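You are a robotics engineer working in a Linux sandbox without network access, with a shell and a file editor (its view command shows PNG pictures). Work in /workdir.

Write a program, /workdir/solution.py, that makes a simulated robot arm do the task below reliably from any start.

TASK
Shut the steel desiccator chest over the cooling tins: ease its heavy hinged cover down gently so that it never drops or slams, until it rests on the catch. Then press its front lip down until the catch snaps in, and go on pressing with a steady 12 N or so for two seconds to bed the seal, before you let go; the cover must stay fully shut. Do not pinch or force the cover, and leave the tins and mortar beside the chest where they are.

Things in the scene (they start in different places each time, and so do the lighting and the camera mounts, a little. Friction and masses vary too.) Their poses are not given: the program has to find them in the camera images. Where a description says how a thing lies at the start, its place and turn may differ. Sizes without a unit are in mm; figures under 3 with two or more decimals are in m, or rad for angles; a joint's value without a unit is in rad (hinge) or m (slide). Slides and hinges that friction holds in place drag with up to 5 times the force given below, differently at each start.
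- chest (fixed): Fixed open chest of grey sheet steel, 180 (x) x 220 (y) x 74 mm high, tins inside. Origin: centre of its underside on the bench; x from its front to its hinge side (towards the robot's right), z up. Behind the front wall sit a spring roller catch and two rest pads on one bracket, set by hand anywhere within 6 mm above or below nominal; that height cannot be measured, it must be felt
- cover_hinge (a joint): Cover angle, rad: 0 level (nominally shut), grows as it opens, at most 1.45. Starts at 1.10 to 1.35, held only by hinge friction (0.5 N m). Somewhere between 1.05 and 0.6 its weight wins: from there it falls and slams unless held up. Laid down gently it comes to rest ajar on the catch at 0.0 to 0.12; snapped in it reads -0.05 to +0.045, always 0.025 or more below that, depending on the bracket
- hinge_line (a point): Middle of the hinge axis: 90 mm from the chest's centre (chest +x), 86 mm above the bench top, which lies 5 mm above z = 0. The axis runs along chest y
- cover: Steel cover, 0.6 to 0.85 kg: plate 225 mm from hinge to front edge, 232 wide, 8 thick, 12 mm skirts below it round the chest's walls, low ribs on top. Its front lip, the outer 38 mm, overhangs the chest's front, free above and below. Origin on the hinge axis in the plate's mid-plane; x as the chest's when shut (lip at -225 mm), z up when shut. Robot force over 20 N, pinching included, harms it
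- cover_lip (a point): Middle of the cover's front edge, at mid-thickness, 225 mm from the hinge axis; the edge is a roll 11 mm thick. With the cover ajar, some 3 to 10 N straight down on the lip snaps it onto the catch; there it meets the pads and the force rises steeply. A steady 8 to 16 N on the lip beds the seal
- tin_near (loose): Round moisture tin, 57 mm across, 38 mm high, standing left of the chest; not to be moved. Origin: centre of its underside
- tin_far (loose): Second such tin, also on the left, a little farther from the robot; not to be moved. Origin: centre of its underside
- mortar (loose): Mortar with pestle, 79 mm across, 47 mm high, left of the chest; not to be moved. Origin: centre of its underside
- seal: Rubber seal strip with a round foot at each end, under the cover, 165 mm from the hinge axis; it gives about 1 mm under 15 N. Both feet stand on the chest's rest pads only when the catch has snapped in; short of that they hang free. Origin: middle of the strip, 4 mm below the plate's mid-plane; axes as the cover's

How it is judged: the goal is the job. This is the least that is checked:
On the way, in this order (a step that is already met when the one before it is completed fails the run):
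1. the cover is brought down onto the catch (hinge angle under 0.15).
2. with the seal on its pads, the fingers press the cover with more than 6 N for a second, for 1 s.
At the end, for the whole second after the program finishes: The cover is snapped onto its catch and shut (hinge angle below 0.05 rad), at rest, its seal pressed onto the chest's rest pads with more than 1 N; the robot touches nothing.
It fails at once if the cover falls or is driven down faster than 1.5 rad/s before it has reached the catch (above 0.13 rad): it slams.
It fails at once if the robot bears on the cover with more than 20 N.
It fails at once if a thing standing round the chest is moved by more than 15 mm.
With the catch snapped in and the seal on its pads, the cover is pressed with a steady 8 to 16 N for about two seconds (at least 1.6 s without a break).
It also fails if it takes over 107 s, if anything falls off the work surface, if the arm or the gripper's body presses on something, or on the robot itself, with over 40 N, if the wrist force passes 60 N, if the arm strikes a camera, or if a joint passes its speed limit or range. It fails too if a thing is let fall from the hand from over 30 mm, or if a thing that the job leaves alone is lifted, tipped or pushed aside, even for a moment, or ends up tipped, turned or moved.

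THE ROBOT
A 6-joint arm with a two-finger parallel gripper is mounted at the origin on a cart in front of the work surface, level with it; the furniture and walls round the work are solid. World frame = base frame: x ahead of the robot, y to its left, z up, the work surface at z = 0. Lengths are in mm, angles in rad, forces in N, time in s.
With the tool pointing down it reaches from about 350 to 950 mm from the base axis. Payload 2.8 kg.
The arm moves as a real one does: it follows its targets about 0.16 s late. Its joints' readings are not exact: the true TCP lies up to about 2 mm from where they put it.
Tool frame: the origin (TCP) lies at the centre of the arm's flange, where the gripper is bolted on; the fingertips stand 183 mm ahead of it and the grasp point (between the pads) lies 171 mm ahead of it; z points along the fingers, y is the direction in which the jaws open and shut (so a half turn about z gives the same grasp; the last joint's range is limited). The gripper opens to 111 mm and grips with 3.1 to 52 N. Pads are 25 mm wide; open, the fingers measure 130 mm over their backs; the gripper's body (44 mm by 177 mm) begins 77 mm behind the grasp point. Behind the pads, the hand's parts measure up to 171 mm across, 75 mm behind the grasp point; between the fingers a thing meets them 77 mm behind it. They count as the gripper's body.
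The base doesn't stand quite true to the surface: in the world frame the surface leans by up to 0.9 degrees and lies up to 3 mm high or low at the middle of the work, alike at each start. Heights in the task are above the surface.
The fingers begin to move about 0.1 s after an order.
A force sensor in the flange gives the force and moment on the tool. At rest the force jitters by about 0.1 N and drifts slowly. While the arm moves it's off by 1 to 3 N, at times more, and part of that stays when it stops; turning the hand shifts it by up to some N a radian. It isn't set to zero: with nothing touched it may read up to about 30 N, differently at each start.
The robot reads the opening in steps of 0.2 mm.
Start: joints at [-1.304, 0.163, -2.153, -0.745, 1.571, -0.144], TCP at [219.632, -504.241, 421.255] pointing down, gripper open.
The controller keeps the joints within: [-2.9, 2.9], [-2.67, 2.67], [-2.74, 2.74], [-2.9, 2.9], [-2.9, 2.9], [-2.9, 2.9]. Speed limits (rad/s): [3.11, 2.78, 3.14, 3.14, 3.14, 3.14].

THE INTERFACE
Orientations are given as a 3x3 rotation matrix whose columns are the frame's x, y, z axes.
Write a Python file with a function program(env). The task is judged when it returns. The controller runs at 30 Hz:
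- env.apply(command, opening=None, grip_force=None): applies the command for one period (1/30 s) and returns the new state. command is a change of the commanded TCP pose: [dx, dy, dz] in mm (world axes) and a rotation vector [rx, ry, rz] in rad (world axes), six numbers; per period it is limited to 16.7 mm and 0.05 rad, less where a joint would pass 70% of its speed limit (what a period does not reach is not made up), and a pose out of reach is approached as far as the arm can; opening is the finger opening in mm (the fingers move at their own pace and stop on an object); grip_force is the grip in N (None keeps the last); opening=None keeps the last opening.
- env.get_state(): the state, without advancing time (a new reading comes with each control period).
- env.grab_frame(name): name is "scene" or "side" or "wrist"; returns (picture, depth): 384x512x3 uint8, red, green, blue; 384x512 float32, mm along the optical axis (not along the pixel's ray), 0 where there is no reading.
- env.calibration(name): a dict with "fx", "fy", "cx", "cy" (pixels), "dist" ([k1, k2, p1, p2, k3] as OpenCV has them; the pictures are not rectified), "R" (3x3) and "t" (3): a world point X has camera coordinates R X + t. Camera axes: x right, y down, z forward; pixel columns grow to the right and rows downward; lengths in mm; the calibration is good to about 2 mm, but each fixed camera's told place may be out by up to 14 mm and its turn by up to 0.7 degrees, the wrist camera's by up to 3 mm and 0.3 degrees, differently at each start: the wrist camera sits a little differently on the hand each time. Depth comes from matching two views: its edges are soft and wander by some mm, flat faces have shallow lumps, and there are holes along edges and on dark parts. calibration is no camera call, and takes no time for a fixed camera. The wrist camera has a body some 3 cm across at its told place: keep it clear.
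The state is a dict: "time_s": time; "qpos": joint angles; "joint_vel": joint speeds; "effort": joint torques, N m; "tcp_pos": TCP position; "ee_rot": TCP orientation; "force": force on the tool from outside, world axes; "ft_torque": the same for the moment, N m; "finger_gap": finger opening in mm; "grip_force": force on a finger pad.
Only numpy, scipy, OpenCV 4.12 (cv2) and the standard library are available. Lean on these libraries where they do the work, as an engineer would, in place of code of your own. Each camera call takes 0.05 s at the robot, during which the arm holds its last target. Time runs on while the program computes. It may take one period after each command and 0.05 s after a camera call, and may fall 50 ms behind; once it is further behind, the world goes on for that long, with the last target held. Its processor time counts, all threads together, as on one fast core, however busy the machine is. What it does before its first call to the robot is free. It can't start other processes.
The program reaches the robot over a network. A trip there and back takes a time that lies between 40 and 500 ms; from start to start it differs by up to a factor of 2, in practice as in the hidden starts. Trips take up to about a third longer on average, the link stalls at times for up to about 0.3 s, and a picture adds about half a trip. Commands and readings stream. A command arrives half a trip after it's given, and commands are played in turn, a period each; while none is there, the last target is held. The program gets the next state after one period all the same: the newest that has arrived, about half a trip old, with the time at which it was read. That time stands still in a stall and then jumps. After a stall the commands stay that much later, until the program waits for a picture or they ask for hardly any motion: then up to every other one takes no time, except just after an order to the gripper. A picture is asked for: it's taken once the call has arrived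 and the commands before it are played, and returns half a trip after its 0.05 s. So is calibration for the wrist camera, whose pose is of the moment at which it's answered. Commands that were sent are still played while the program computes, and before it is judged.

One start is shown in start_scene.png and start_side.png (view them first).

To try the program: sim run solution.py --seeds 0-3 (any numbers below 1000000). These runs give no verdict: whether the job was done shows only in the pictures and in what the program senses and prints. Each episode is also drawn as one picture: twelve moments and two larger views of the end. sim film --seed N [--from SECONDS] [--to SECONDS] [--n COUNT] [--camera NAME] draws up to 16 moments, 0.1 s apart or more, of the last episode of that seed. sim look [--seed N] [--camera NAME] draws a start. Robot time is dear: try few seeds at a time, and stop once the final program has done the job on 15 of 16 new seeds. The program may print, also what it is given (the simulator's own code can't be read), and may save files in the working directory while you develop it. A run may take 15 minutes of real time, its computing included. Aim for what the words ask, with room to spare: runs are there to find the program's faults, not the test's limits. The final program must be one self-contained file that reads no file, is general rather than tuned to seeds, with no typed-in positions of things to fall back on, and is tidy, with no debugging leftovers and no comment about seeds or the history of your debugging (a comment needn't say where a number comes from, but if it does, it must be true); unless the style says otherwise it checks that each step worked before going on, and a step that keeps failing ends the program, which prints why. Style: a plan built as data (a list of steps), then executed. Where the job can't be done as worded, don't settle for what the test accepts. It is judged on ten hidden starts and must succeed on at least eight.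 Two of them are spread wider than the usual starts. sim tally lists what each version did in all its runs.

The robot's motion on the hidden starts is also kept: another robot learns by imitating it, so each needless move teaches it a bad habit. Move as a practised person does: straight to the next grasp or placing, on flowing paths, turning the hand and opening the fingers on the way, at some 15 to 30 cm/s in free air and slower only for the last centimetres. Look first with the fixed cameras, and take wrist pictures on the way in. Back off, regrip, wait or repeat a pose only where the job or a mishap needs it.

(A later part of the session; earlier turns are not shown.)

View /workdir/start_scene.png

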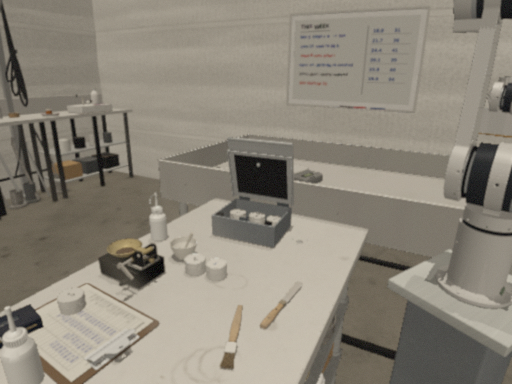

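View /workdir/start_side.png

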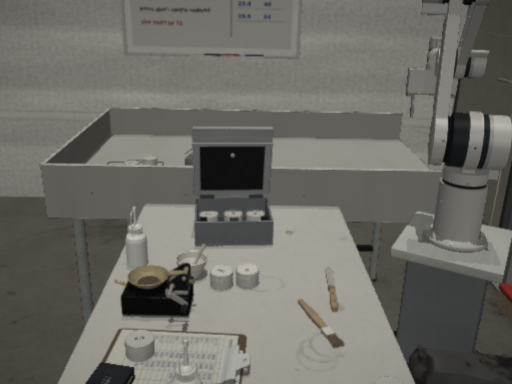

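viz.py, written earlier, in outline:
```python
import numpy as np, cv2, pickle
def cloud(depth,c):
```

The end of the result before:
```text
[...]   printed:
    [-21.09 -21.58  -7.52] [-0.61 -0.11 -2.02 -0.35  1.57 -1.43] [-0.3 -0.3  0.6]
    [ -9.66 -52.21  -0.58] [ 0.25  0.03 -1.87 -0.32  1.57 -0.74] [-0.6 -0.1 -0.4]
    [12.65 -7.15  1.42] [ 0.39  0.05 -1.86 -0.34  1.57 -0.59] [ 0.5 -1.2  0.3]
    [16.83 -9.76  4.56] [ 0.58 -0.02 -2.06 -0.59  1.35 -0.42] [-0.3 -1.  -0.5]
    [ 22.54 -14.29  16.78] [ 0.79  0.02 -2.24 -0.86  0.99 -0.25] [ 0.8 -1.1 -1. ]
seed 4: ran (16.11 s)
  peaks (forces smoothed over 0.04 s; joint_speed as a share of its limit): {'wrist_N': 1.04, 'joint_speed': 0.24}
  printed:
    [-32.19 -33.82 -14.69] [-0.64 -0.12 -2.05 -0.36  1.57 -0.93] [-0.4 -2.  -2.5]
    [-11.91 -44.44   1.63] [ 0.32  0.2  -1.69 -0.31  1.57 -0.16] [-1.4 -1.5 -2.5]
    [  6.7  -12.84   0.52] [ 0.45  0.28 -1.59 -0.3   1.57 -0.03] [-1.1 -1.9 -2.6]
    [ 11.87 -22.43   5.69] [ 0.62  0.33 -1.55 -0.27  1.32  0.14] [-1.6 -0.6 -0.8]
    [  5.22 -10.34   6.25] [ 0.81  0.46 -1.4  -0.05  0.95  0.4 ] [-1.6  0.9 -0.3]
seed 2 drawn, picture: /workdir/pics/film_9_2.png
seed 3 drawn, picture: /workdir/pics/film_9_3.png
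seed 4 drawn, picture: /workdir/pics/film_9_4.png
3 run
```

```bash
cd /workdir; cat > v3.py <<'E'
from viz import *
import glob
np.set_printoptions(precision=2,suppress=True)
A=[];B=[]
for f in sorted(glob.glob('data/ex_*')):
    d=pickle.load(open(f,'rb'));h,yaw,th=d['coarse'];x=np.array([np.cos(yaw),np.sin(yaw),0]);M=np.array([x,[-x[1],x[0],0],[0,0,1]])
    a=[];b=[]
    for k in('w0','w1','w2','w3'):
        (im,dp),c,s=d[k];print(s['ee_rot'].T@(-c['R'].T@c['t']-s['tcp_pos']))
        a.append(np.vstack([im[...,::-1],cv2.applyColorMap(np.clip(dp/2.4,0,255).astype(np.uint8),cv2.COLORMAP_TURBO)]))
        P,v,u=cloud(dp,c);P=(P-[h[0],h[1],0])@M.T;P=P[abs(P[:,1])<90]
        col=cv2.applyColorMap(np.clip(P[:,1]*1.2+140,0,255).astype(np.uint8)[:,None],cv2.COLORMAP_TURBO)[:,0]
        b.append(ortho(P,col,0,2,(-230,-10),(60,350),1.6,P[:,1]))
    A.append(np.hstack(a));B.append(np.hstack(b))
cv2.imwrite('a.png',np.vstack(A[:2]));cv2.imwrite('b.png',np.vstack(B))
E
python3 v3.py
```

View /workdir/a.png

View /workdir/b.png

View /workdir/pics/film_9_4.png

```text
[64.42 -7.77 19.94]
[64.42 -7.77 19.94]
[64.42 -7.76 19.94]
[64.42 -7.77 19.94]
[64.42 -7.77 19.95]
[64.42 -7.77 19.95]
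[64.42 -7.77 19.95]
[64.42 -7.77 19.95]
[64.42 -7.77 19.95]
[64.42 -7.77 19.94]
[64.42 -7.77 19.94]
[64.42 -7.77 19.95]
```

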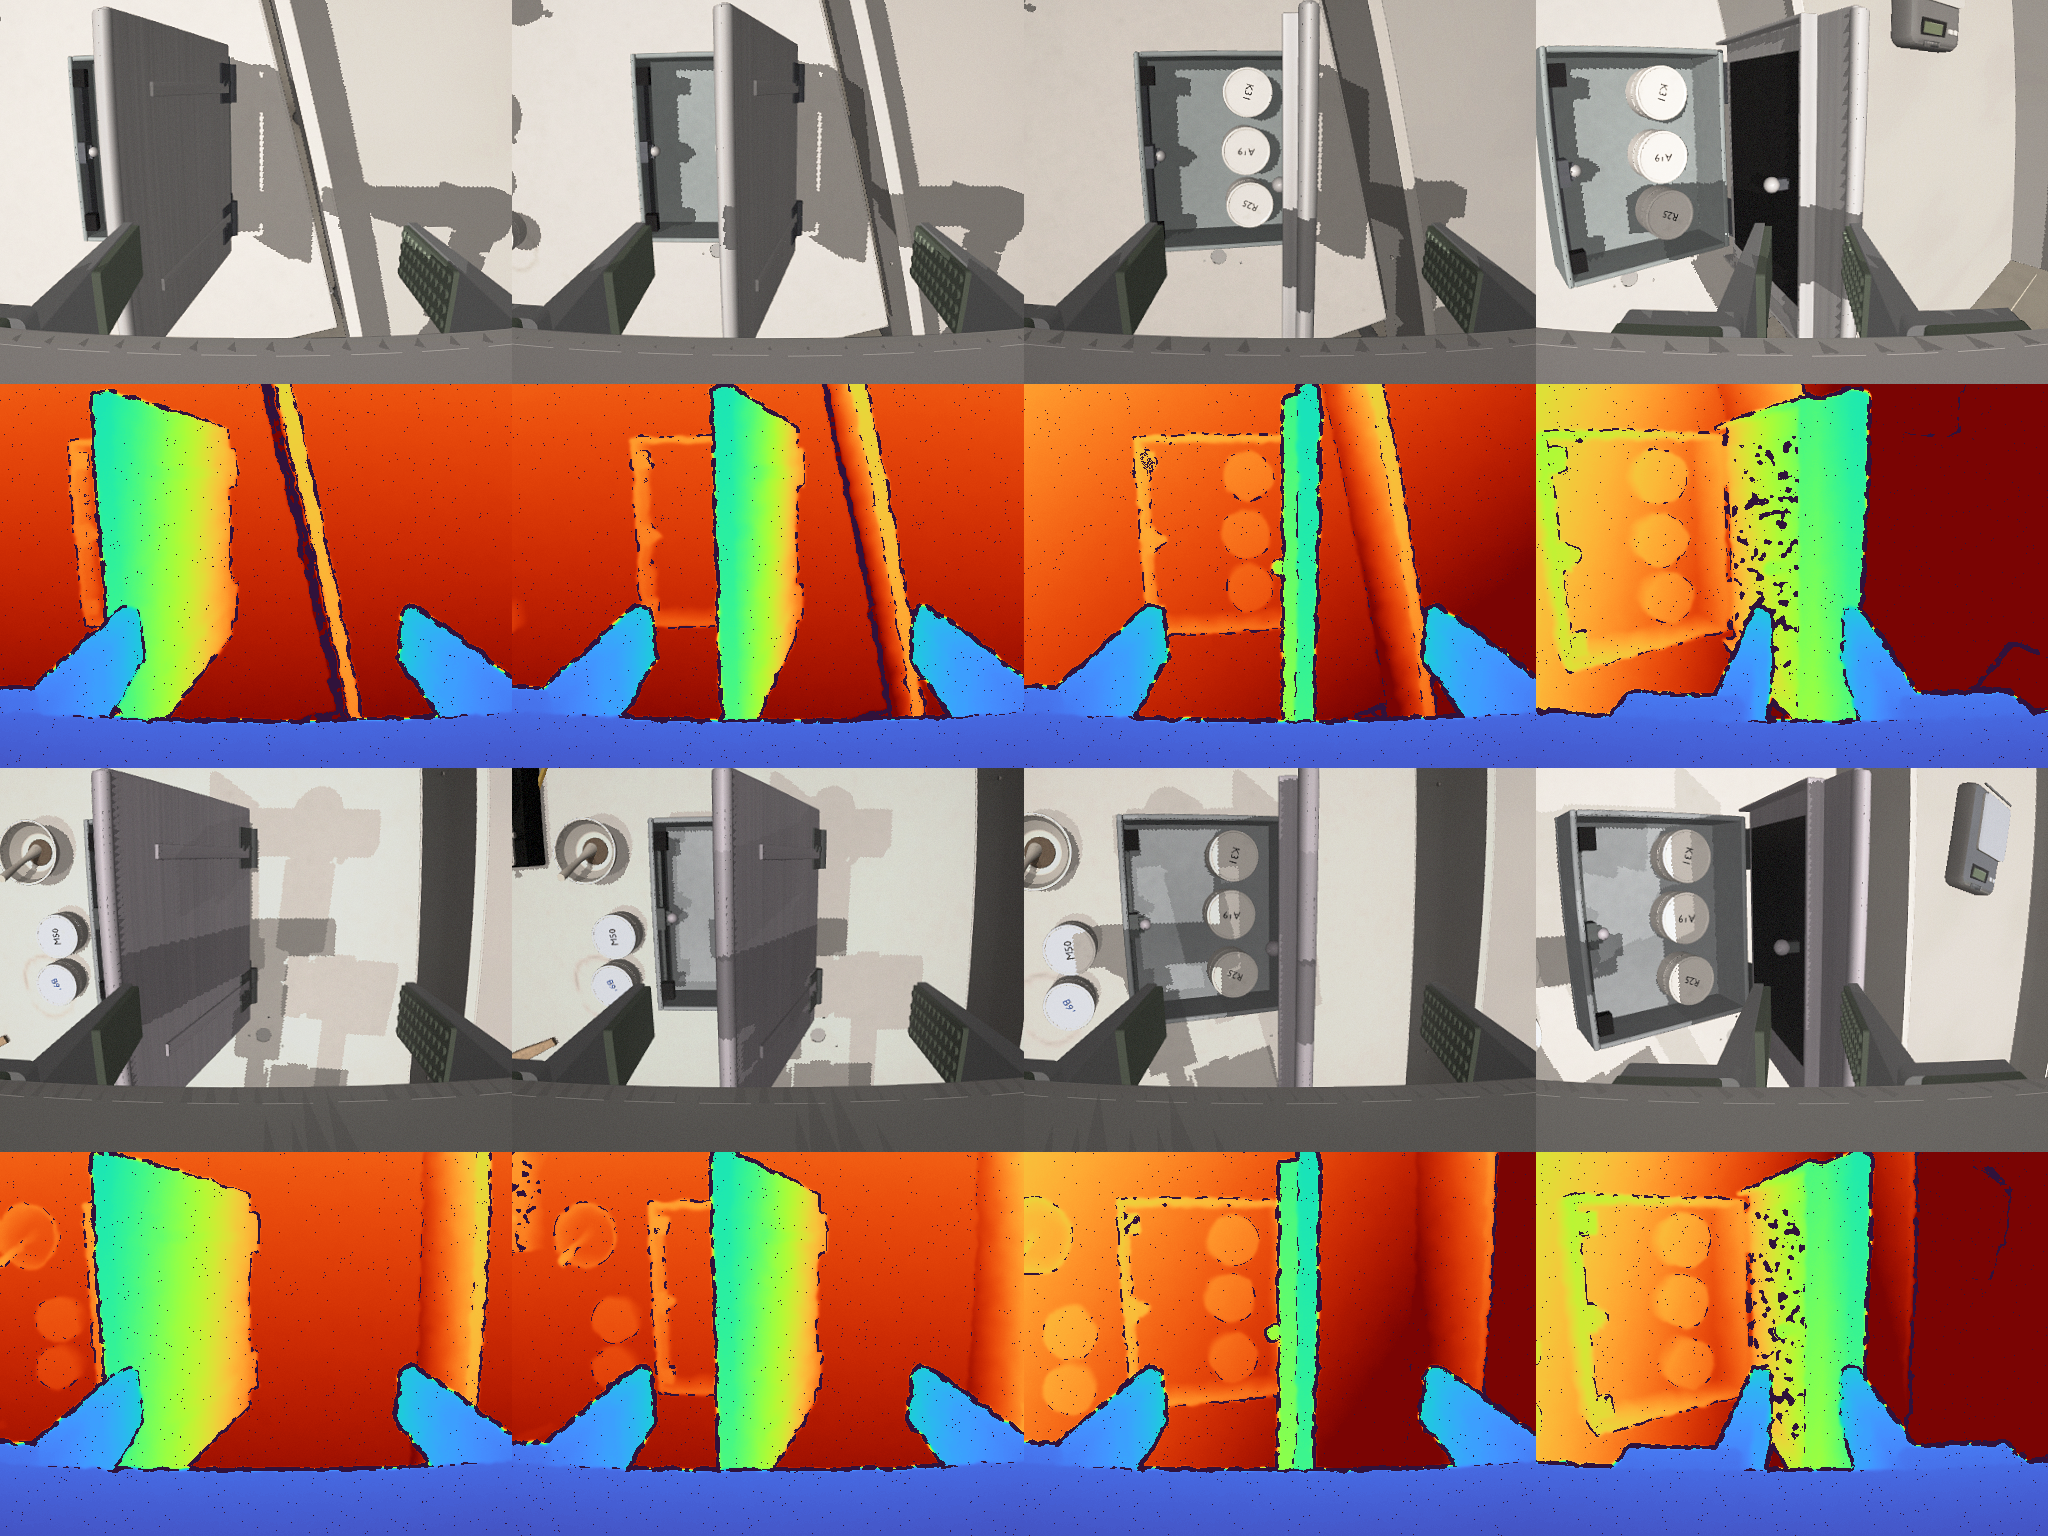

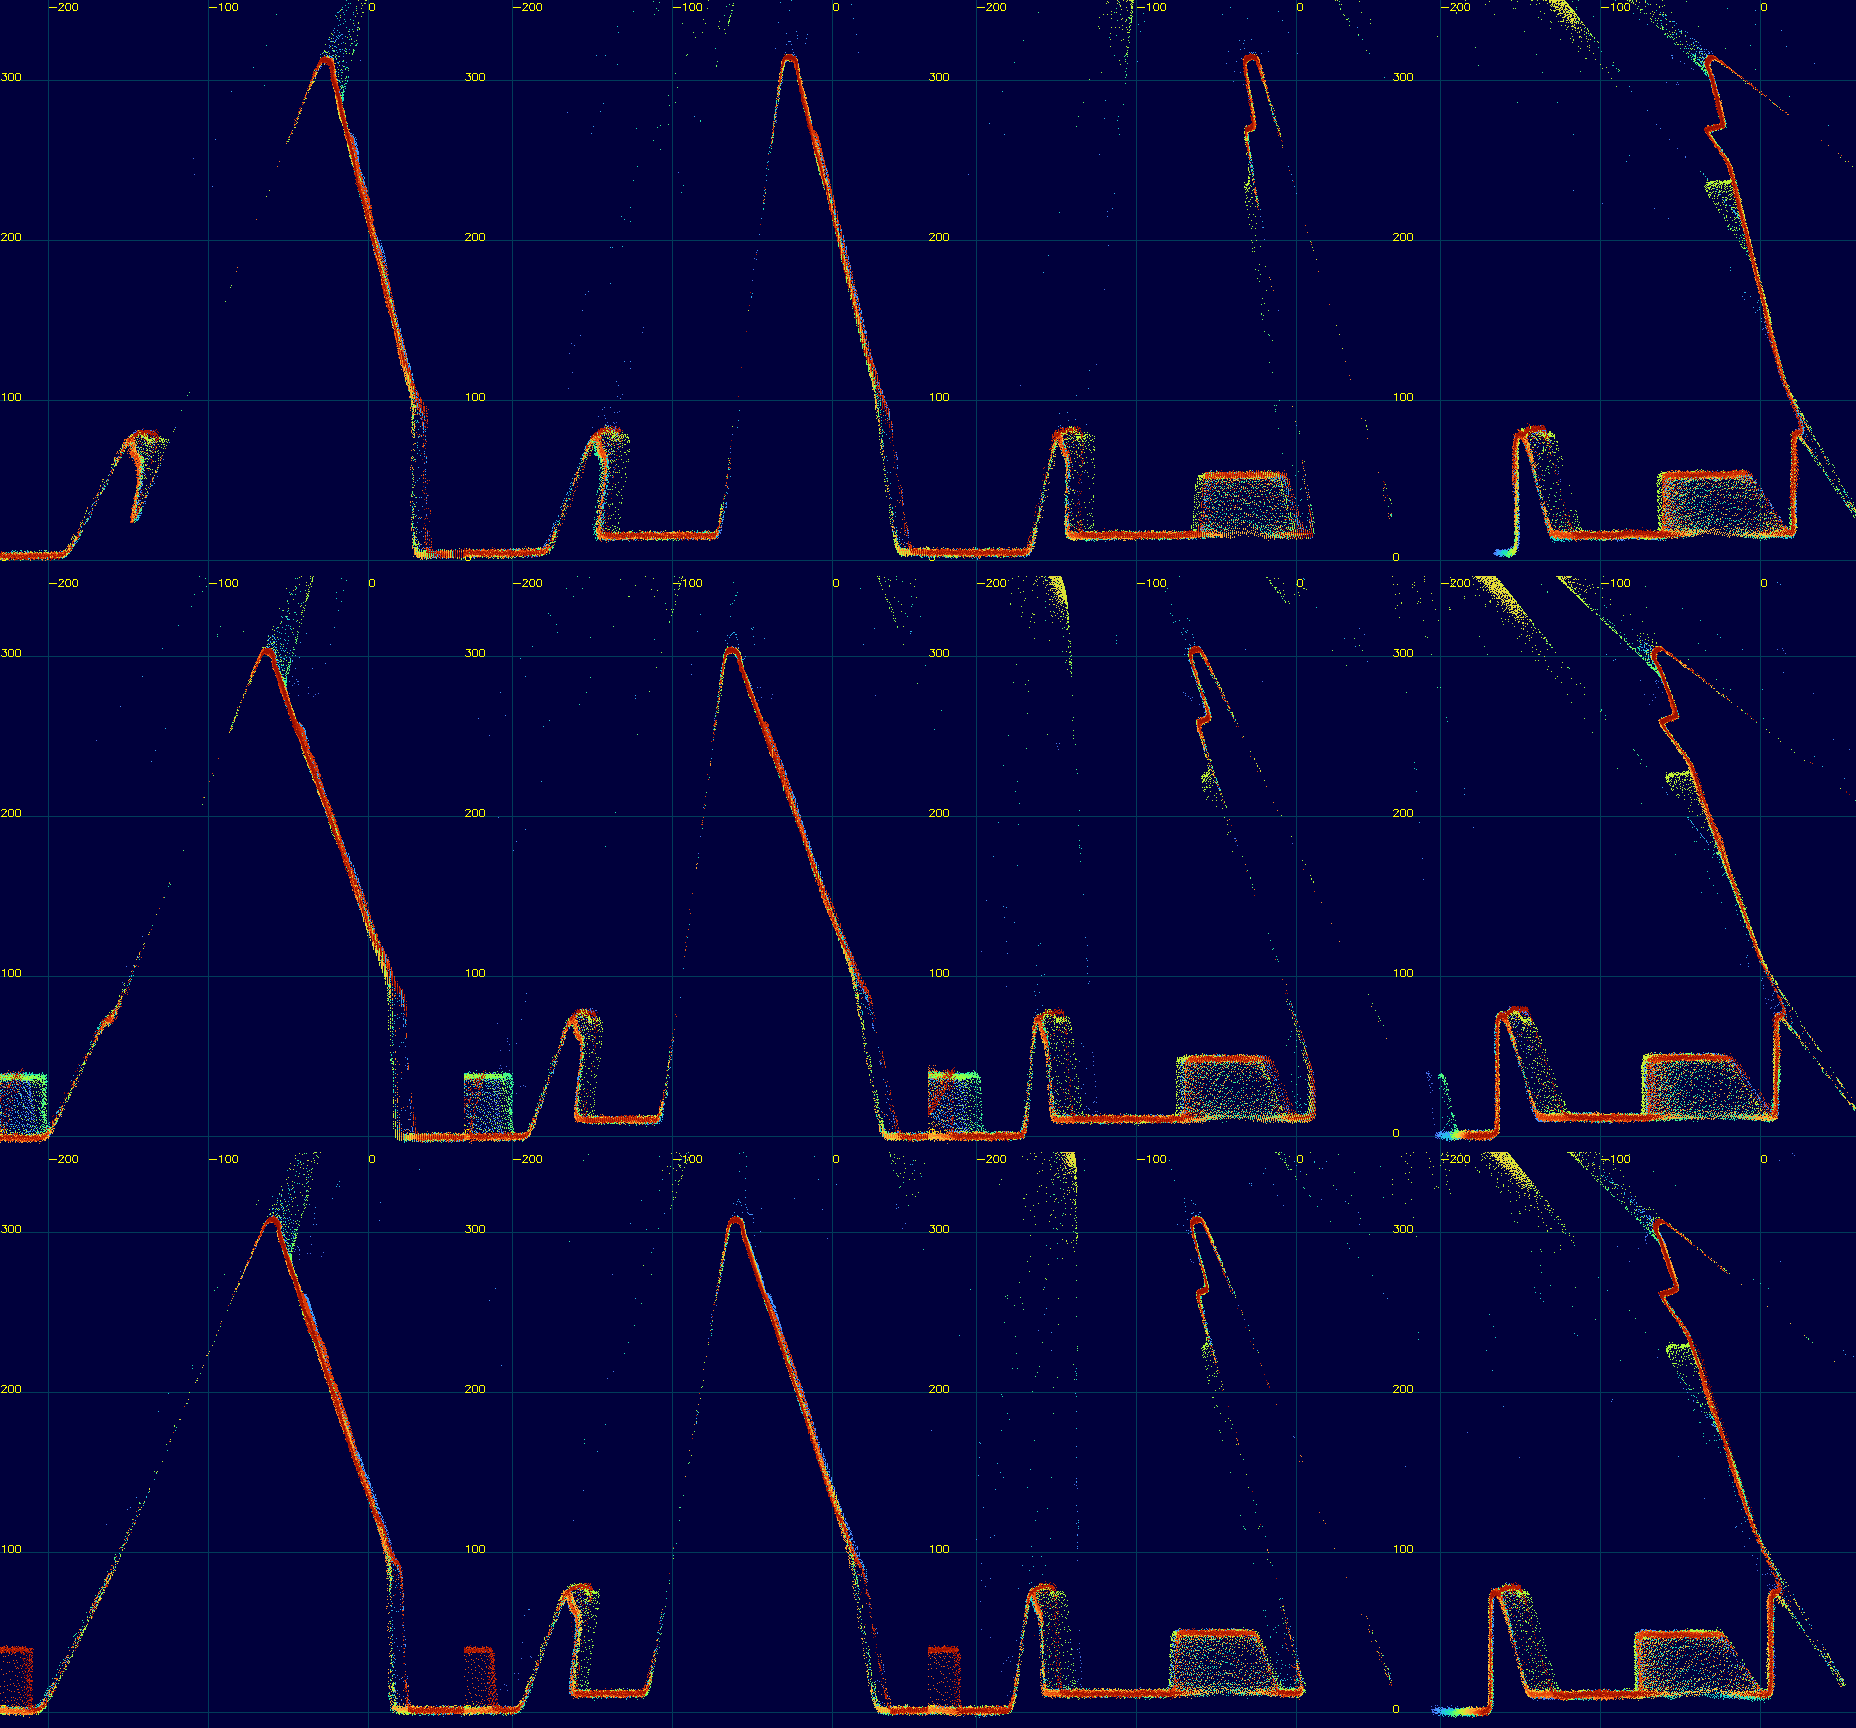

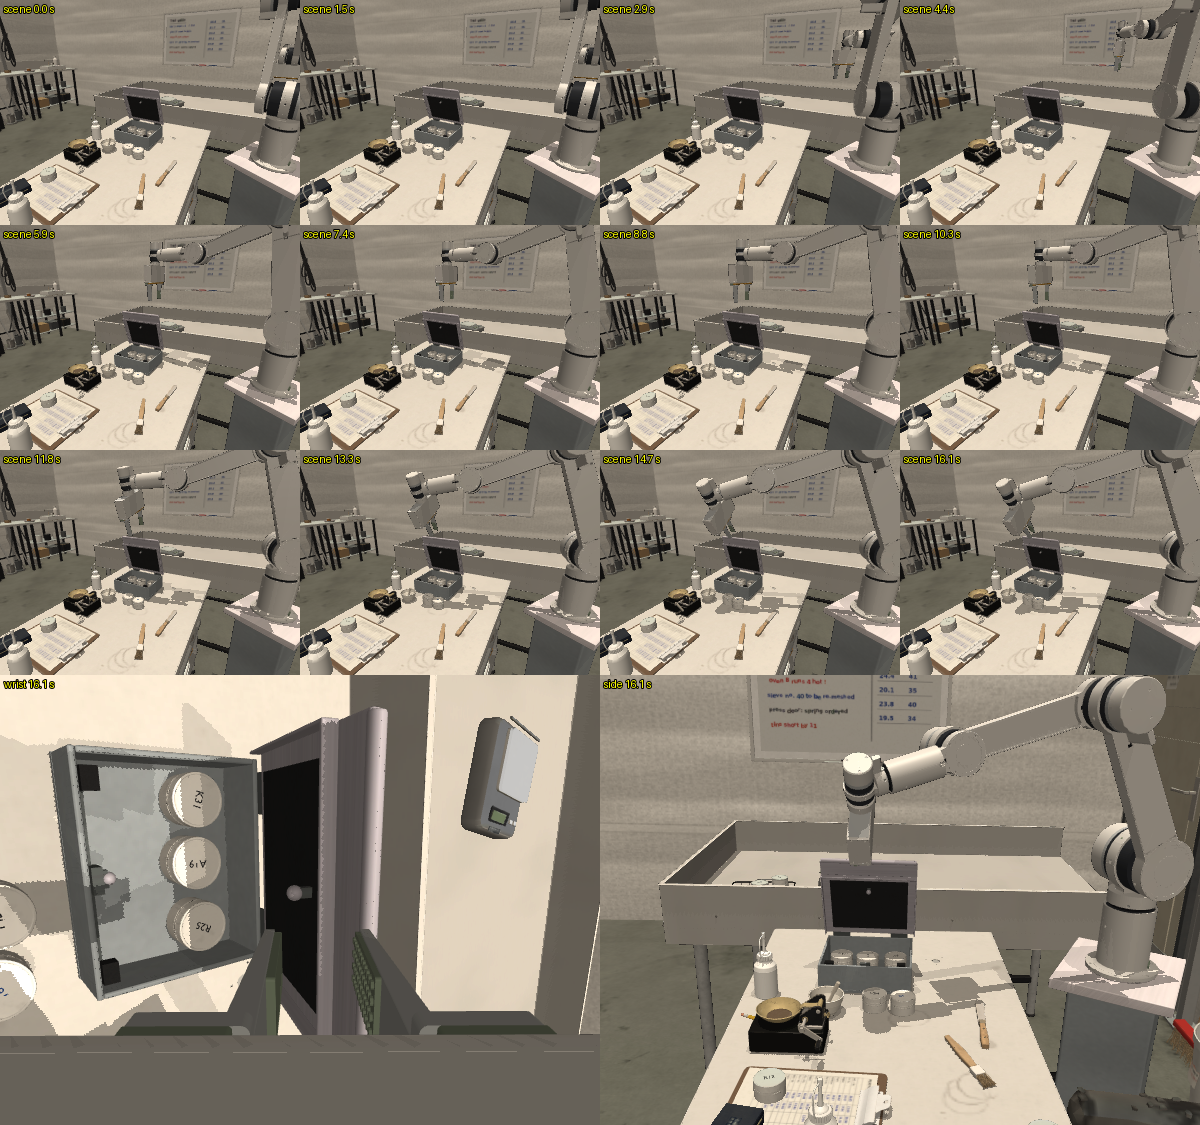

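```bash
cd /workdir; cat > v4.py <<'E'
from viz import *
import glob
from scipy.optimize import least_squares
np.set_printoptions(precision=3,suppress=True,linewidth=150)
def axes(yaw): return np.array([[np.cos(yaw),np.sin(yaw),0],[-np.sin(yaw),np.cos(yaw),0],[0,0,1]])
for f in sorted(glob.glob('data/ex_*')):
    d=pickle.load(open(f,'rb'))
    for k in('w0','w1'):
        h,yaw,th=d['coarse'];h=h.copy()
        (im,dp),c,s=d[k];P,v,u=cloud(dp,c);P=P[P[:,2]<335]
        B=P[(abs(P[:,2]-5)<9)&(np.linalg.norm(P[:,:2]-h[:2],axis=1)<330)]
        r=least_squares(lambda p:(B[:,:2]-h[:2])@p[:2]+p[2]-B[:,2],[0,0,np.median(B[:,2])],loss='cauchy');h[2]=r.x[2]+86
        for band in(35,6,2.5,2):
            M=axes(yaw);L=(P-h)@M.T;rad=-L[:,0]*np.cos(th)+L[:,2]*np.sin(th);nn=L[:,0]*np.sin(th)+L[:,2]*np.cos(th)
            Q=P[(abs(nn-4)<band)&(rad>45)&(rad<205)&(abs(L[:,1])<95)]
            cc=Q.mean(0);n=np.linalg.svd(Q-cc,full_matrices=False)[2][2];n*=np.sign(n[2]);th=np.arccos(n[2]);yaw=np.arctan2(n[1],n[0]);M=axes(yaw)
            h=h+M[0]*((cc-h)@n-4)/(M[0]@n)
        S=(abs(nn-4)<3)&(rad>40)&(rad<90)&(abs(L[:,1])<160)
        top=(abs(nn)<2)&(rad>215)&(rad<240)&(abs(L[:,1])<90)
        P3=(cloud(d['w3'][0][1],d['w3'][1])[0]-h)@M.T;W=P3[(abs(P3[:,0]+182)<6)&(abs(P3[:,2]+50)<20)&(abs(P3[:,1])<90)]
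        print(k,h,np.array([yaw,th]),'bench',r.x,'n',len(Q),'y',np.percentile(L[S,1],[.5,99.5]),'top',np.median(rad[top]).round(1),'wall',np.polyfit(W[:,1],W[:,0],1))
    print()
ims=[]
for k in('w2','w3'):
    (im,dp),c,s=d[k];P,v,u=cloud(dp,c);T=(P-s['tcp_pos'])@s['ee_rot'];m=abs(T[:,0])<16;print(s['finger_gap'])
    col=cv2.applyColorMap(np.clip(T[m,0]*8+128,0,255).astype(np.uint8)[:,None],cv2.COLORMAP_TURBO)[:,0]
    ims.append(ortho(T[m],col,1,2,(-90,80),(90,200),5,T[m,0]))
m=(abs(abs(T[:,1])-17)<4);ims.append(ortho(T[m],im[v,u][m]*2,0,2,(-90,80),(90,200),5,T[m,1]))
cv2.imwrite('a.png',np.vstack(ims))
E
python3 v4.py
```

View /workdir/a.png

```text
w0 [609.035 178.209  87.642] [-1.295  1.327] bench [-0.008  0.005  1.642] n 18563 y [-114.091  107.184] top 231.2 wall [  -0.004 -179.752]
w1 [609.116 177.631  89.223] [-1.293  1.326] bench [-0.005  0.005  3.223] n 10497 y [-116.248  109.081] top 231.4 wall [  -0.002 -180.344]

w0 [582.406 333.131  85.202] [-1.085  1.22 ] bench [-0.001 -0.001 -0.798] n 22239 y [-112.747  110.159] top 231.1 wall [   0.003 -177.759]
w1 [583.018 332.001  85.775] [-1.084  1.22 ] bench [ 0.    -0.001 -0.225] n 14420 y [-112.783  109.343] top 231.5 wall [   0.004 -179.044]

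w0 [517.829 279.527  87.204] [-0.514  1.243] bench [ 0.001 -0.001  1.204] n 22470 y [-117.311  105.709] top 232.2 wall [   0.002 -180.684]
w1 [517.879 279.501  87.09 ] [-0.512  1.245] bench [-0.    -0.001  1.09 ] n 14646 y [-119.454  105.42 ] top 232.4 wall [   0.003 -180.741]

110.88
29.919999999999998
```

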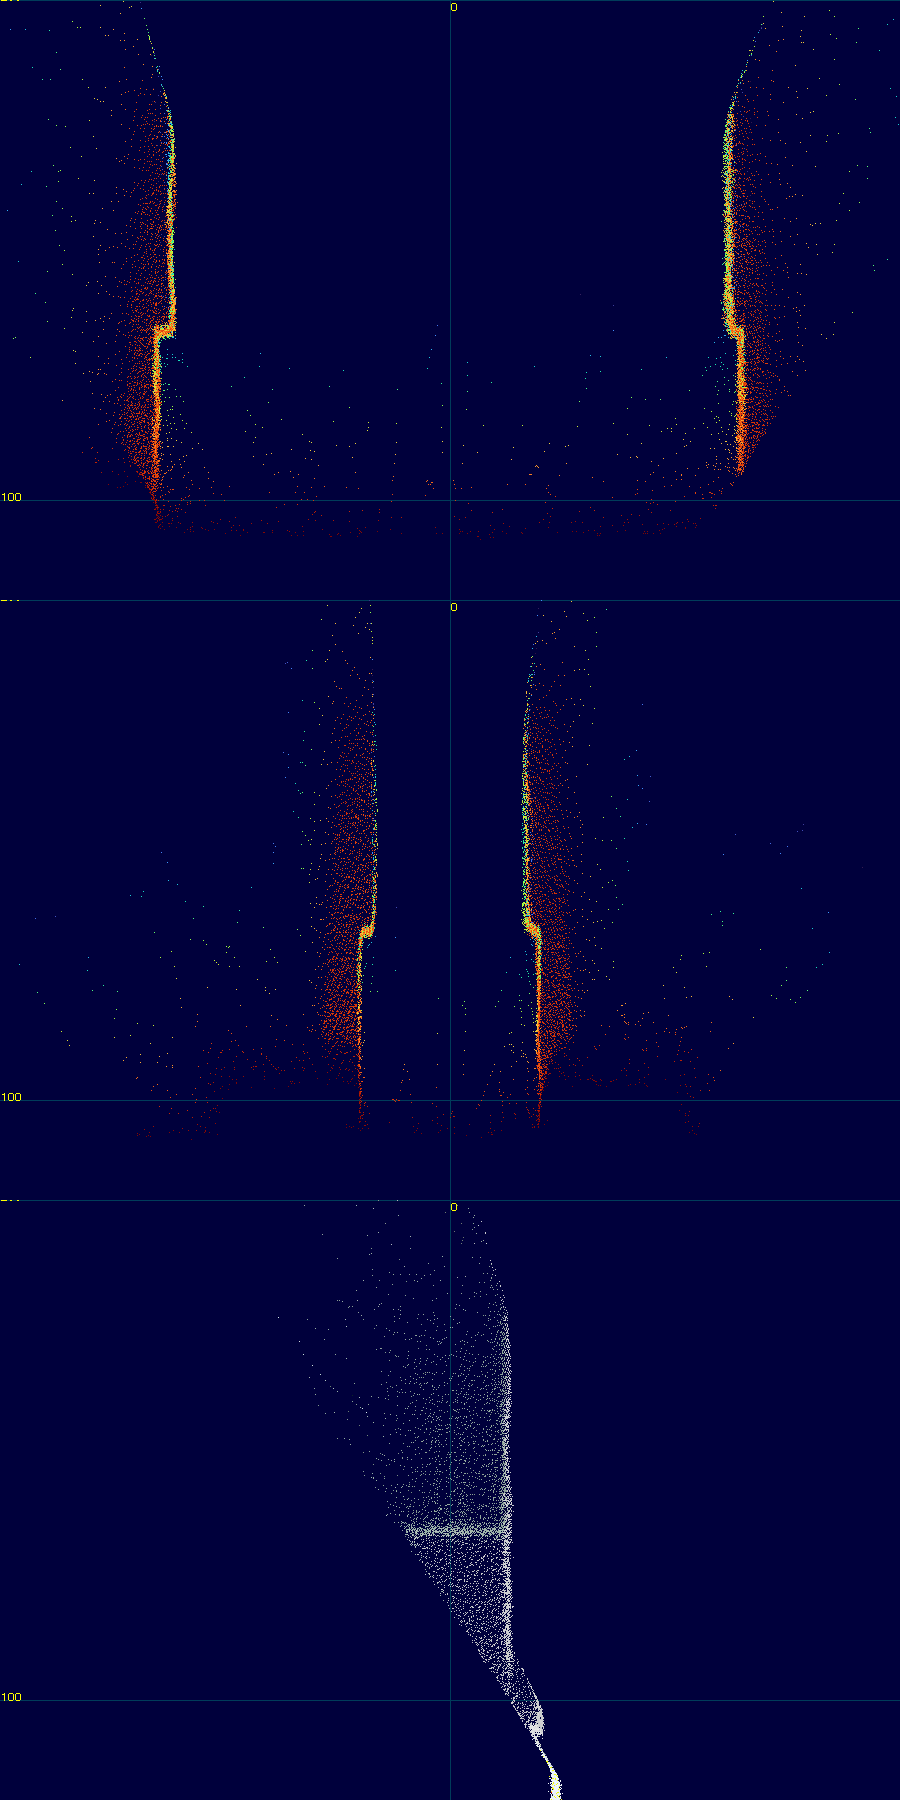

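```bash
cd /workdir; cat > solution.py <<'E'
"""Shut the desiccator chest: cage the cover's lip, lower it along its arc, press it home."""
from dataclasses import dataclass

import cv2
import numpy as np
from scipy import ndimage
from scipy.interpolate import BPoly
from scipy.spatial.transform import Rotation, Slerp

DT = 1 / 30
UP = np.array([0.0, 0.0, 1.0])
TIP_REACH = 183.0

HINGE_HEIGHT = 91.0
LIP_RADIUS = 225.0
COVER_WIDTH = 232.0
HALF_PLATE = 4.0
HALF_ROLL = 5.5

LOW_PITCH = 0.85


class StepFailed(Exception):
    pass


@dataclass
class Cover:
    hinge: np.ndarray
    yaw: float
    angle: float

    @property
    def back(self):
        return np.array([np.cos(self.yaw), np.sin(self.yaw), 0.0])

    @property
    def axis(self):
        return np.array([-np.sin(self.yaw), np.cos(self.yaw), 0.0])

    def outward(self, angle):
        return np.sin(angle) * UP - np.cos(angle) * self.back

    def normal(self, angle):
        return np.cos(angle) * UP + np.sin(angle) * self.back

    def lip(self, angle):
        return self.hinge + LIP_RADIUS * self.outward(angle)

    def hand_rotation(self, pitch):
        return np.column_stack([self.axis, self.normal(pitch), -self.outward(pitch)])

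    def coordinates(self, points):
        axes = np.array([self.outward(self.angle), self.axis, self.normal(self.angle)])
        return axes @ (points - self.hinge).T


def point_cloud(depth, camera, stride=1):
    rows, cols = (stride * i for i in np.nonzero(depth[::stride, ::stride]))
    matrix = np.array([[camera["fx"], 0, camera["cx"]], [0, camera["fy"], camera["cy"]], [0, 0, 1]])
    pixels = np.column_stack([cols, rows]).astype(np.float32)[:, None]
    rays = cv2.undistortPoints(pixels, matrix, np.asarray(camera["dist"]))[:, 0]
    z = depth[rows, cols][:, None]
    return (np.hstack([rays * z, z]) - camera["t"]) @ camera["R"]


def cover_through(points, face_offset, hinge_height):
    centre = points.mean(axis=0)
    normal = np.linalg.eigh(np.cov(points.T))[1][:, 0]
    normal = normal if normal[2] >= 0 else -normal
    cover = Cover(centre - face_offset * normal, np.arctan2(normal[1], normal[0]), np.arccos(normal[2]))
    radius = (cover.hinge[2] - hinge_height) / max(np.sin(cover.angle), 0.1)
    cover.hinge = cover.hinge - radius * cover.outward(cover.angle)
    return cover


def find_open_cover(points):
    reach = np.hypot(points[:, 0], points[:, 1])
    points = points[(reach > 250) & (reach < 1000) & (points[:, 2] > 175) & (points[:, 2] < 345)]
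    cells = tuple(((points[:, :2] + 1000) / 12).astype(int).T)
    counts = np.zeros((170, 170), int)
    np.add.at(counts, cells, 1)
    labels = ndimage.label(counts >= 4, np.ones((3, 3)))[0][cells]
    sizes = np.bincount(labels[labels > 0])
    for label in np.argsort(-sizes):
        if sizes[label] < 300:
            break
        blob = face = points[labels == label]
        for _ in range(3):
            cover = cover_through(face, -HALF_PLATE, HINGE_HEIGHT)
            off_plane = np.abs(cover.coordinates(blob)[2] + HALF_PLATE)
            face = blob[off_plane < max(15, np.median(off_plane))]
        left, right = np.percentile(cover.coordinates(face)[1], [0.5, 99.5])
        if abs(right - left - COVER_WIDTH) < 40 and 0.9 < cover.angle < 1.55:
            cover.hinge = cover.hinge + (left + right) / 2 * cover.axis
            return cover
    return None


def refine_open_cover(points, rough):
    cover = rough
    for band in (40, 8, 3, 2):
        radius, along, height = cover.coordinates(points)
        face = points[(np.abs(height - HALF_PLATE) < band) & (radius > 70) & (radius < 205) & (np.abs(along) < 90)]
        if len(face) < 300:
            return None
        cover = cover_through(face, HALF_PLATE, HINGE_HEIGHT)
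        cover.hinge = cover.hinge + (rough.hinge - cover.hinge) @ cover.axis * cover.axis
    radius, along, height = cover.coordinates(points)
    beyond = radius - LIP_RADIUS - HALF_ROLL
    crest = beyond[(np.abs(height) < 2) & (np.abs(beyond) < 15) & (np.abs(along) < 90)]
    if len(crest) < 30 or abs(cover.angle - rough.angle) > 0.2:
        return None
    cover.hinge = cover.hinge + np.median(crest) * cover.outward(cover.angle)
    return cover


def smoothstep(x):
    x = np.clip(x, 0.0, 1.0)
    return x * x * (3 - 2 * x)


def progress(length, speed, speed_up=0.5, slow_down=0.6):
    duration = max(length / speed + (speed_up + slow_down) / 2, speed_up + slow_down)
    t = np.arange(DT / 2, duration, DT)
    covered = np.cumsum(smoothstep(t / speed_up) * smoothstep((duration - t) / slow_down))
    return covered / covered[-1]


class Arm:
    def __init__(self, env):
        self.env = env
        self.wrist_camera = env.calibration("wrist")
        self.state = self.first_state = env.get_state()
        self.rotation = np.array(self.state["ee_rot"])
        self.tip = self.measured_tip()
        self.gap = self.state["finger_gap"]

    def measured_tip(self):
        return self.state["tcp_pos"] + TIP_REACH * self.state["ee_rot"][:, 2]

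    def command(self, tip, rotation, gap, grip=50):
        shift = tip - self.tip - TIP_REACH * (rotation[:, 2] - self.rotation[:, 2])
        turn = Rotation.from_matrix(rotation @ self.rotation.T).as_rotvec()
        order = dict(opening=float(gap), grip_force=grip) if gap != self.gap else {}
        self.state = self.env.apply(np.concatenate([shift, turn]), **order)
        self.tip, self.rotation, self.gap = tip, rotation, gap

    def hold(self, seconds):
        for _ in range(round(seconds / DT)):
            self.command(self.tip, self.rotation, self.gap)

    def follow(self, poses):
        for pose in poses:
            self.command(*pose)

    def wrist_cloud(self):
        self.hold(0.2)
        depth = self.env.grab_frame("wrist")[1]
        self.state = self.env.get_state()
        points = point_cloud(depth, self.wrist_camera, stride=2)
        in_hand = (points - self.first_state["tcp_pos"]) @ self.first_state["ee_rot"]
        return in_hand @ self.state["ee_rot"].T + self.state["tcp_pos"]


def cage_pose(cover, angle):
    pitch = LOW_PITCH + 0.12 * np.logaddexp(0, (angle - LOW_PITCH) / 0.12)
    skew = pitch - angle
    overlap = np.interp(angle, [0.1, 1.1], [11, 20])
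    slack = np.interp(angle, [0.1, 0.5], [9, 4])
    gap = max(2 * HALF_ROLL + slack, HALF_ROLL + (HALF_PLATE + slack + overlap * np.sin(skew)) / np.cos(skew))
    rotation = cover.hand_rotation(pitch)
    return cover.lip(angle) + rotation @ [0, gap / 2 - HALF_ROLL, overlap], rotation, gap


def program(env):
    arm = Arm(env)
    cover = find_open_cover(point_cloud(env.grab_frame("scene")[1], env.calibration("scene")))
    print(cover)
    start, goal = arm.tip, cover.lip(cover.angle) + 55 * cover.back + 50 * UP
    ends = np.array([[np.hypot(*p[:2]), np.arctan2(p[1], p[0]), p[2], g] for p, g in ((start, arm.gap), (goal, 36))])
    turn = Slerp([0, 1], Rotation.from_matrix([arm.rotation, cover.hand_rotation(np.pi / 2)]))
    def pose(u):
        r, a, z, g = ends[0] + u * (ends[1] - ends[0])
        return np.array([r * np.cos(a), r * np.sin(a), z]), turn(u).as_matrix(), g
    arm.follow(map(pose, progress(ends[:, 0].mean() * np.ptp(ends[:, 1]), 290)))
    cover = refine_open_cover(arm.wrist_cloud(), cover)
    print(cover, arm.measured_tip() - arm.tip, arm.state['joint_vel'].round(3))
    tip, rot, gap = cage_pose(cover, cover.angle)
    curve = BPoly(np.array([arm.tip, arm.tip - 40 * cover.back, tip + 70 * cover.outward(cover.angle), tip])[:, None], [0, 1])
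    turn = Slerp([0, 1], Rotation.from_matrix([arm.rotation, rot]))
    arm.follow((curve(u), turn(u).as_matrix(), np.interp(u, [0.85, 1], [36, gap])) for u in progress(130, 140, 0.4, 0.9))
    print('arc', arm.state['time_s'])
    arm.follow(cage_pose(cover, cover.angle + u * (0.1 - cover.angle)) for u in progress(cover.angle - 0.1, 0.4, 0.4, 0.9))
    print('press', arm.state['time_s'])
    arm.hold(1)
    f0 = arm.state['force']; a = 0.1
    while arm.state['force'][2] - f0[2] < 11 and a > -0.12:
        a -= 2 / 200 * DT
        arm.command(*cage_pose(cover, a))
    arm.hold(2)
    for g in (12, 8, 6, 4.5, 3.1):
        env.apply(np.zeros(6), opening=arm.gap, grip_force=g); arm.hold(.8)
    t0 = arm.tip
    arm.follow((t0 + u * (5 * UP - 50 * arm.rotation[:, 2]), arm.rotation, arm.gap) for u in progress(50, 100))
    cover.angle = 0
    r, y, h = cover.coordinates(arm.wrist_cloud()); m = (r > 60) & (r < 210) & (abs(y) < 90) & (abs(h) < 25)
    print('final', np.polyfit(r[m], h[m], 1), m.sum())
    env.cover = cover
E
cat > wrap.txt <<'E'

_program=program
class _Env:
    def __init__(s,e): s.e=e;s.log=[];s.frames=[]
    def apply(s,c,opening=None,grip_force=None):
        st=s.e.apply(c,opening=opening,grip_force=grip_force);s.log.append((np.array(c),opening,st));return st
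    def get_state(s): return s.e.get_state()
    def calibration(s,n): return s.e.calibration(n)
    def grab_frame(s,n):
        f=s.e.grab_frame(n);s.frames.append((n,f,s.e.get_state()));return f
def program(env):
    import pickle
    w=_Env(env);s0=env.get_state();k=int(abs(env.calibration('scene')['t'][0])*1000)
    try: _program(w)
    finally:
        print('log',k);pickle.dump(dict(log=w.log,frames=w.frames,s0=s0),open('data/log_%d.pkl'%k,'wb'))
E
cat > plot.py <<'E'
import numpy as np,cv2,pickle,sys
def panel(t,ys,lo,hi,step,title,W=1500,H=260):
    im=np.full((H,W,3),255,np.uint8);X=lambda v:((v-t[0])/(t[-1]-t[0])*(W-40)+35);Y=lambda v:(hi-v)/(hi-lo)*H
    for g in np.arange(np.ceil(lo/step)*step,hi,step): cv2.line(im,(0,int(Y(g))),(W,int(Y(g))),(220,)*3);cv2.putText(im,'%g'%g,(0,int(Y(g))),0,.4,0)
    for g in range(int(t[0])+1,int(t[-1])+1): cv2.line(im,(int(X(g)),0),(int(X(g)),H),(220,)*3);cv2.putText(im,str(g),(int(X(g)),H-3),0,.4,0)
    for y,c in zip(ys,[(0,0,255),(0,160,0),(255,0,0),(0,0,0)]): cv2.polylines(im,[np.c_[X(t),Y(y)].astype(np.int32)],0,c,1,cv2.LINE_AA)
    cv2.putText(im,title,(50,14),0,.5,0);im[-1]=0;return im
def load(k,t0=5):
    d=pickle.load(open(f'data/log_{k}.pkl','rb'));L=d['log'];g=lambda n:np.array([l[2][n] for l in L])
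    t=g('time_s');m=t>t0;cmd=d['s0']['tcp_pos']+np.cumsum([l[0][:3] for l in L],0)
    F=g('force')[m];F=F-F[20:30].mean(0);y=L[-1][2]['ee_rot'][:,0];x=np.cross(y,[0,0,1])
    return t[m],np.c_[F@x,F@y,F[:,2]],cmd[m],g('tcp_pos')[m],g('finger_gap')[m],g('grip_force')[m]
if __name__=='__main__':
    R=[];ks=sys.argv[1:]
    for k in ks:
        t,F,c,p,gap,gf=load(k);z=p[:,2].min()
        if len(ks)<=3: R+=[panel(t,[*F.T,gf],-6,20,2,k+' Fx Fy Fz grip'),panel(t,[c[:,2]-z,p[:,2]-z,gap],-8,50,5,'cmd z, z, gap')]
        else: R.append(panel(t,[F[:,0],(p[:,2]-z)/2,F[:,2]],-6,20,2,k+' Fx z/2 Fz',W=950,H=230))
    if len(ks)>3:
        if len(R)%2:R.append(R[0]*0)
        R=[np.hstack(R[i:i+2]) for i in range(0,len(R),2)]
    cv2.imwrite('a.png',np.vstack(R))
E
cat > go.sh <<'E'
cat solution.py wrap.txt > dev.py; sim run dev.py --seeds $1 | tee out.txt | grep -v -e drawn -e printed:; python3 plot.py $(grep -o 'log [0-9]*' out.txt | cut -d' ' -f2)
E
sh go.sh 2-3
```

View /workdir/a.png

```text
seed 2: ran (40.23 s, 0.05 s of it while the program computed)
  peaks (forces smoothed over 0.04 s; joint_speed as a share of its limit): {'wrist_N': 19.87, 'joint_speed': 0.16}
    Cover(hinge=array([603.57116351, 200.44178196,  91.        ]), yaw=np.float64(-1.297901032253686), angle=np.float64(1.3987119387422724))
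    Cover(hinge=array([609.83454567, 178.62099299,  89.20105939]), yaw=np.float64(-1.2912738548939249), angle=np.float64(1.3271844894893636)) [ 0.37827106 -0.43034709  0.69328227] [0.002 0.001 0.001 0.    0.001 0.001]
    arc 7.2583
    press 11.0833
    final [-0.02256368  7.11443251] 8630
    log 563557
seed 3: ran (40.3 s)
  peaks (forces smoothed over 0.04 s; joint_speed as a share of its limit): {'wrist_N': 23.55, 'joint_speed': 0.19}
    Cover(hinge=array([510.6766273 , 283.59808718,  91.        ]), yaw=np.float64(-0.5173902261463471), angle=np.float64(1.264427436251806))
    Cover(hinge=array([517.33309374, 279.87773771,  89.35123654]), yaw=np.float64(-0.509656303387903), angle=np.float64(1.2426266218658268)) [ 0.41009822 -0.36375038  0.48507028] [ 0.002 -0.    -0.001  0.     0.    -0.001]
    arc 7.475
    press 10.9917
    final [-0.0226812  5.3621651] 8535
    log 583843
2 run
```

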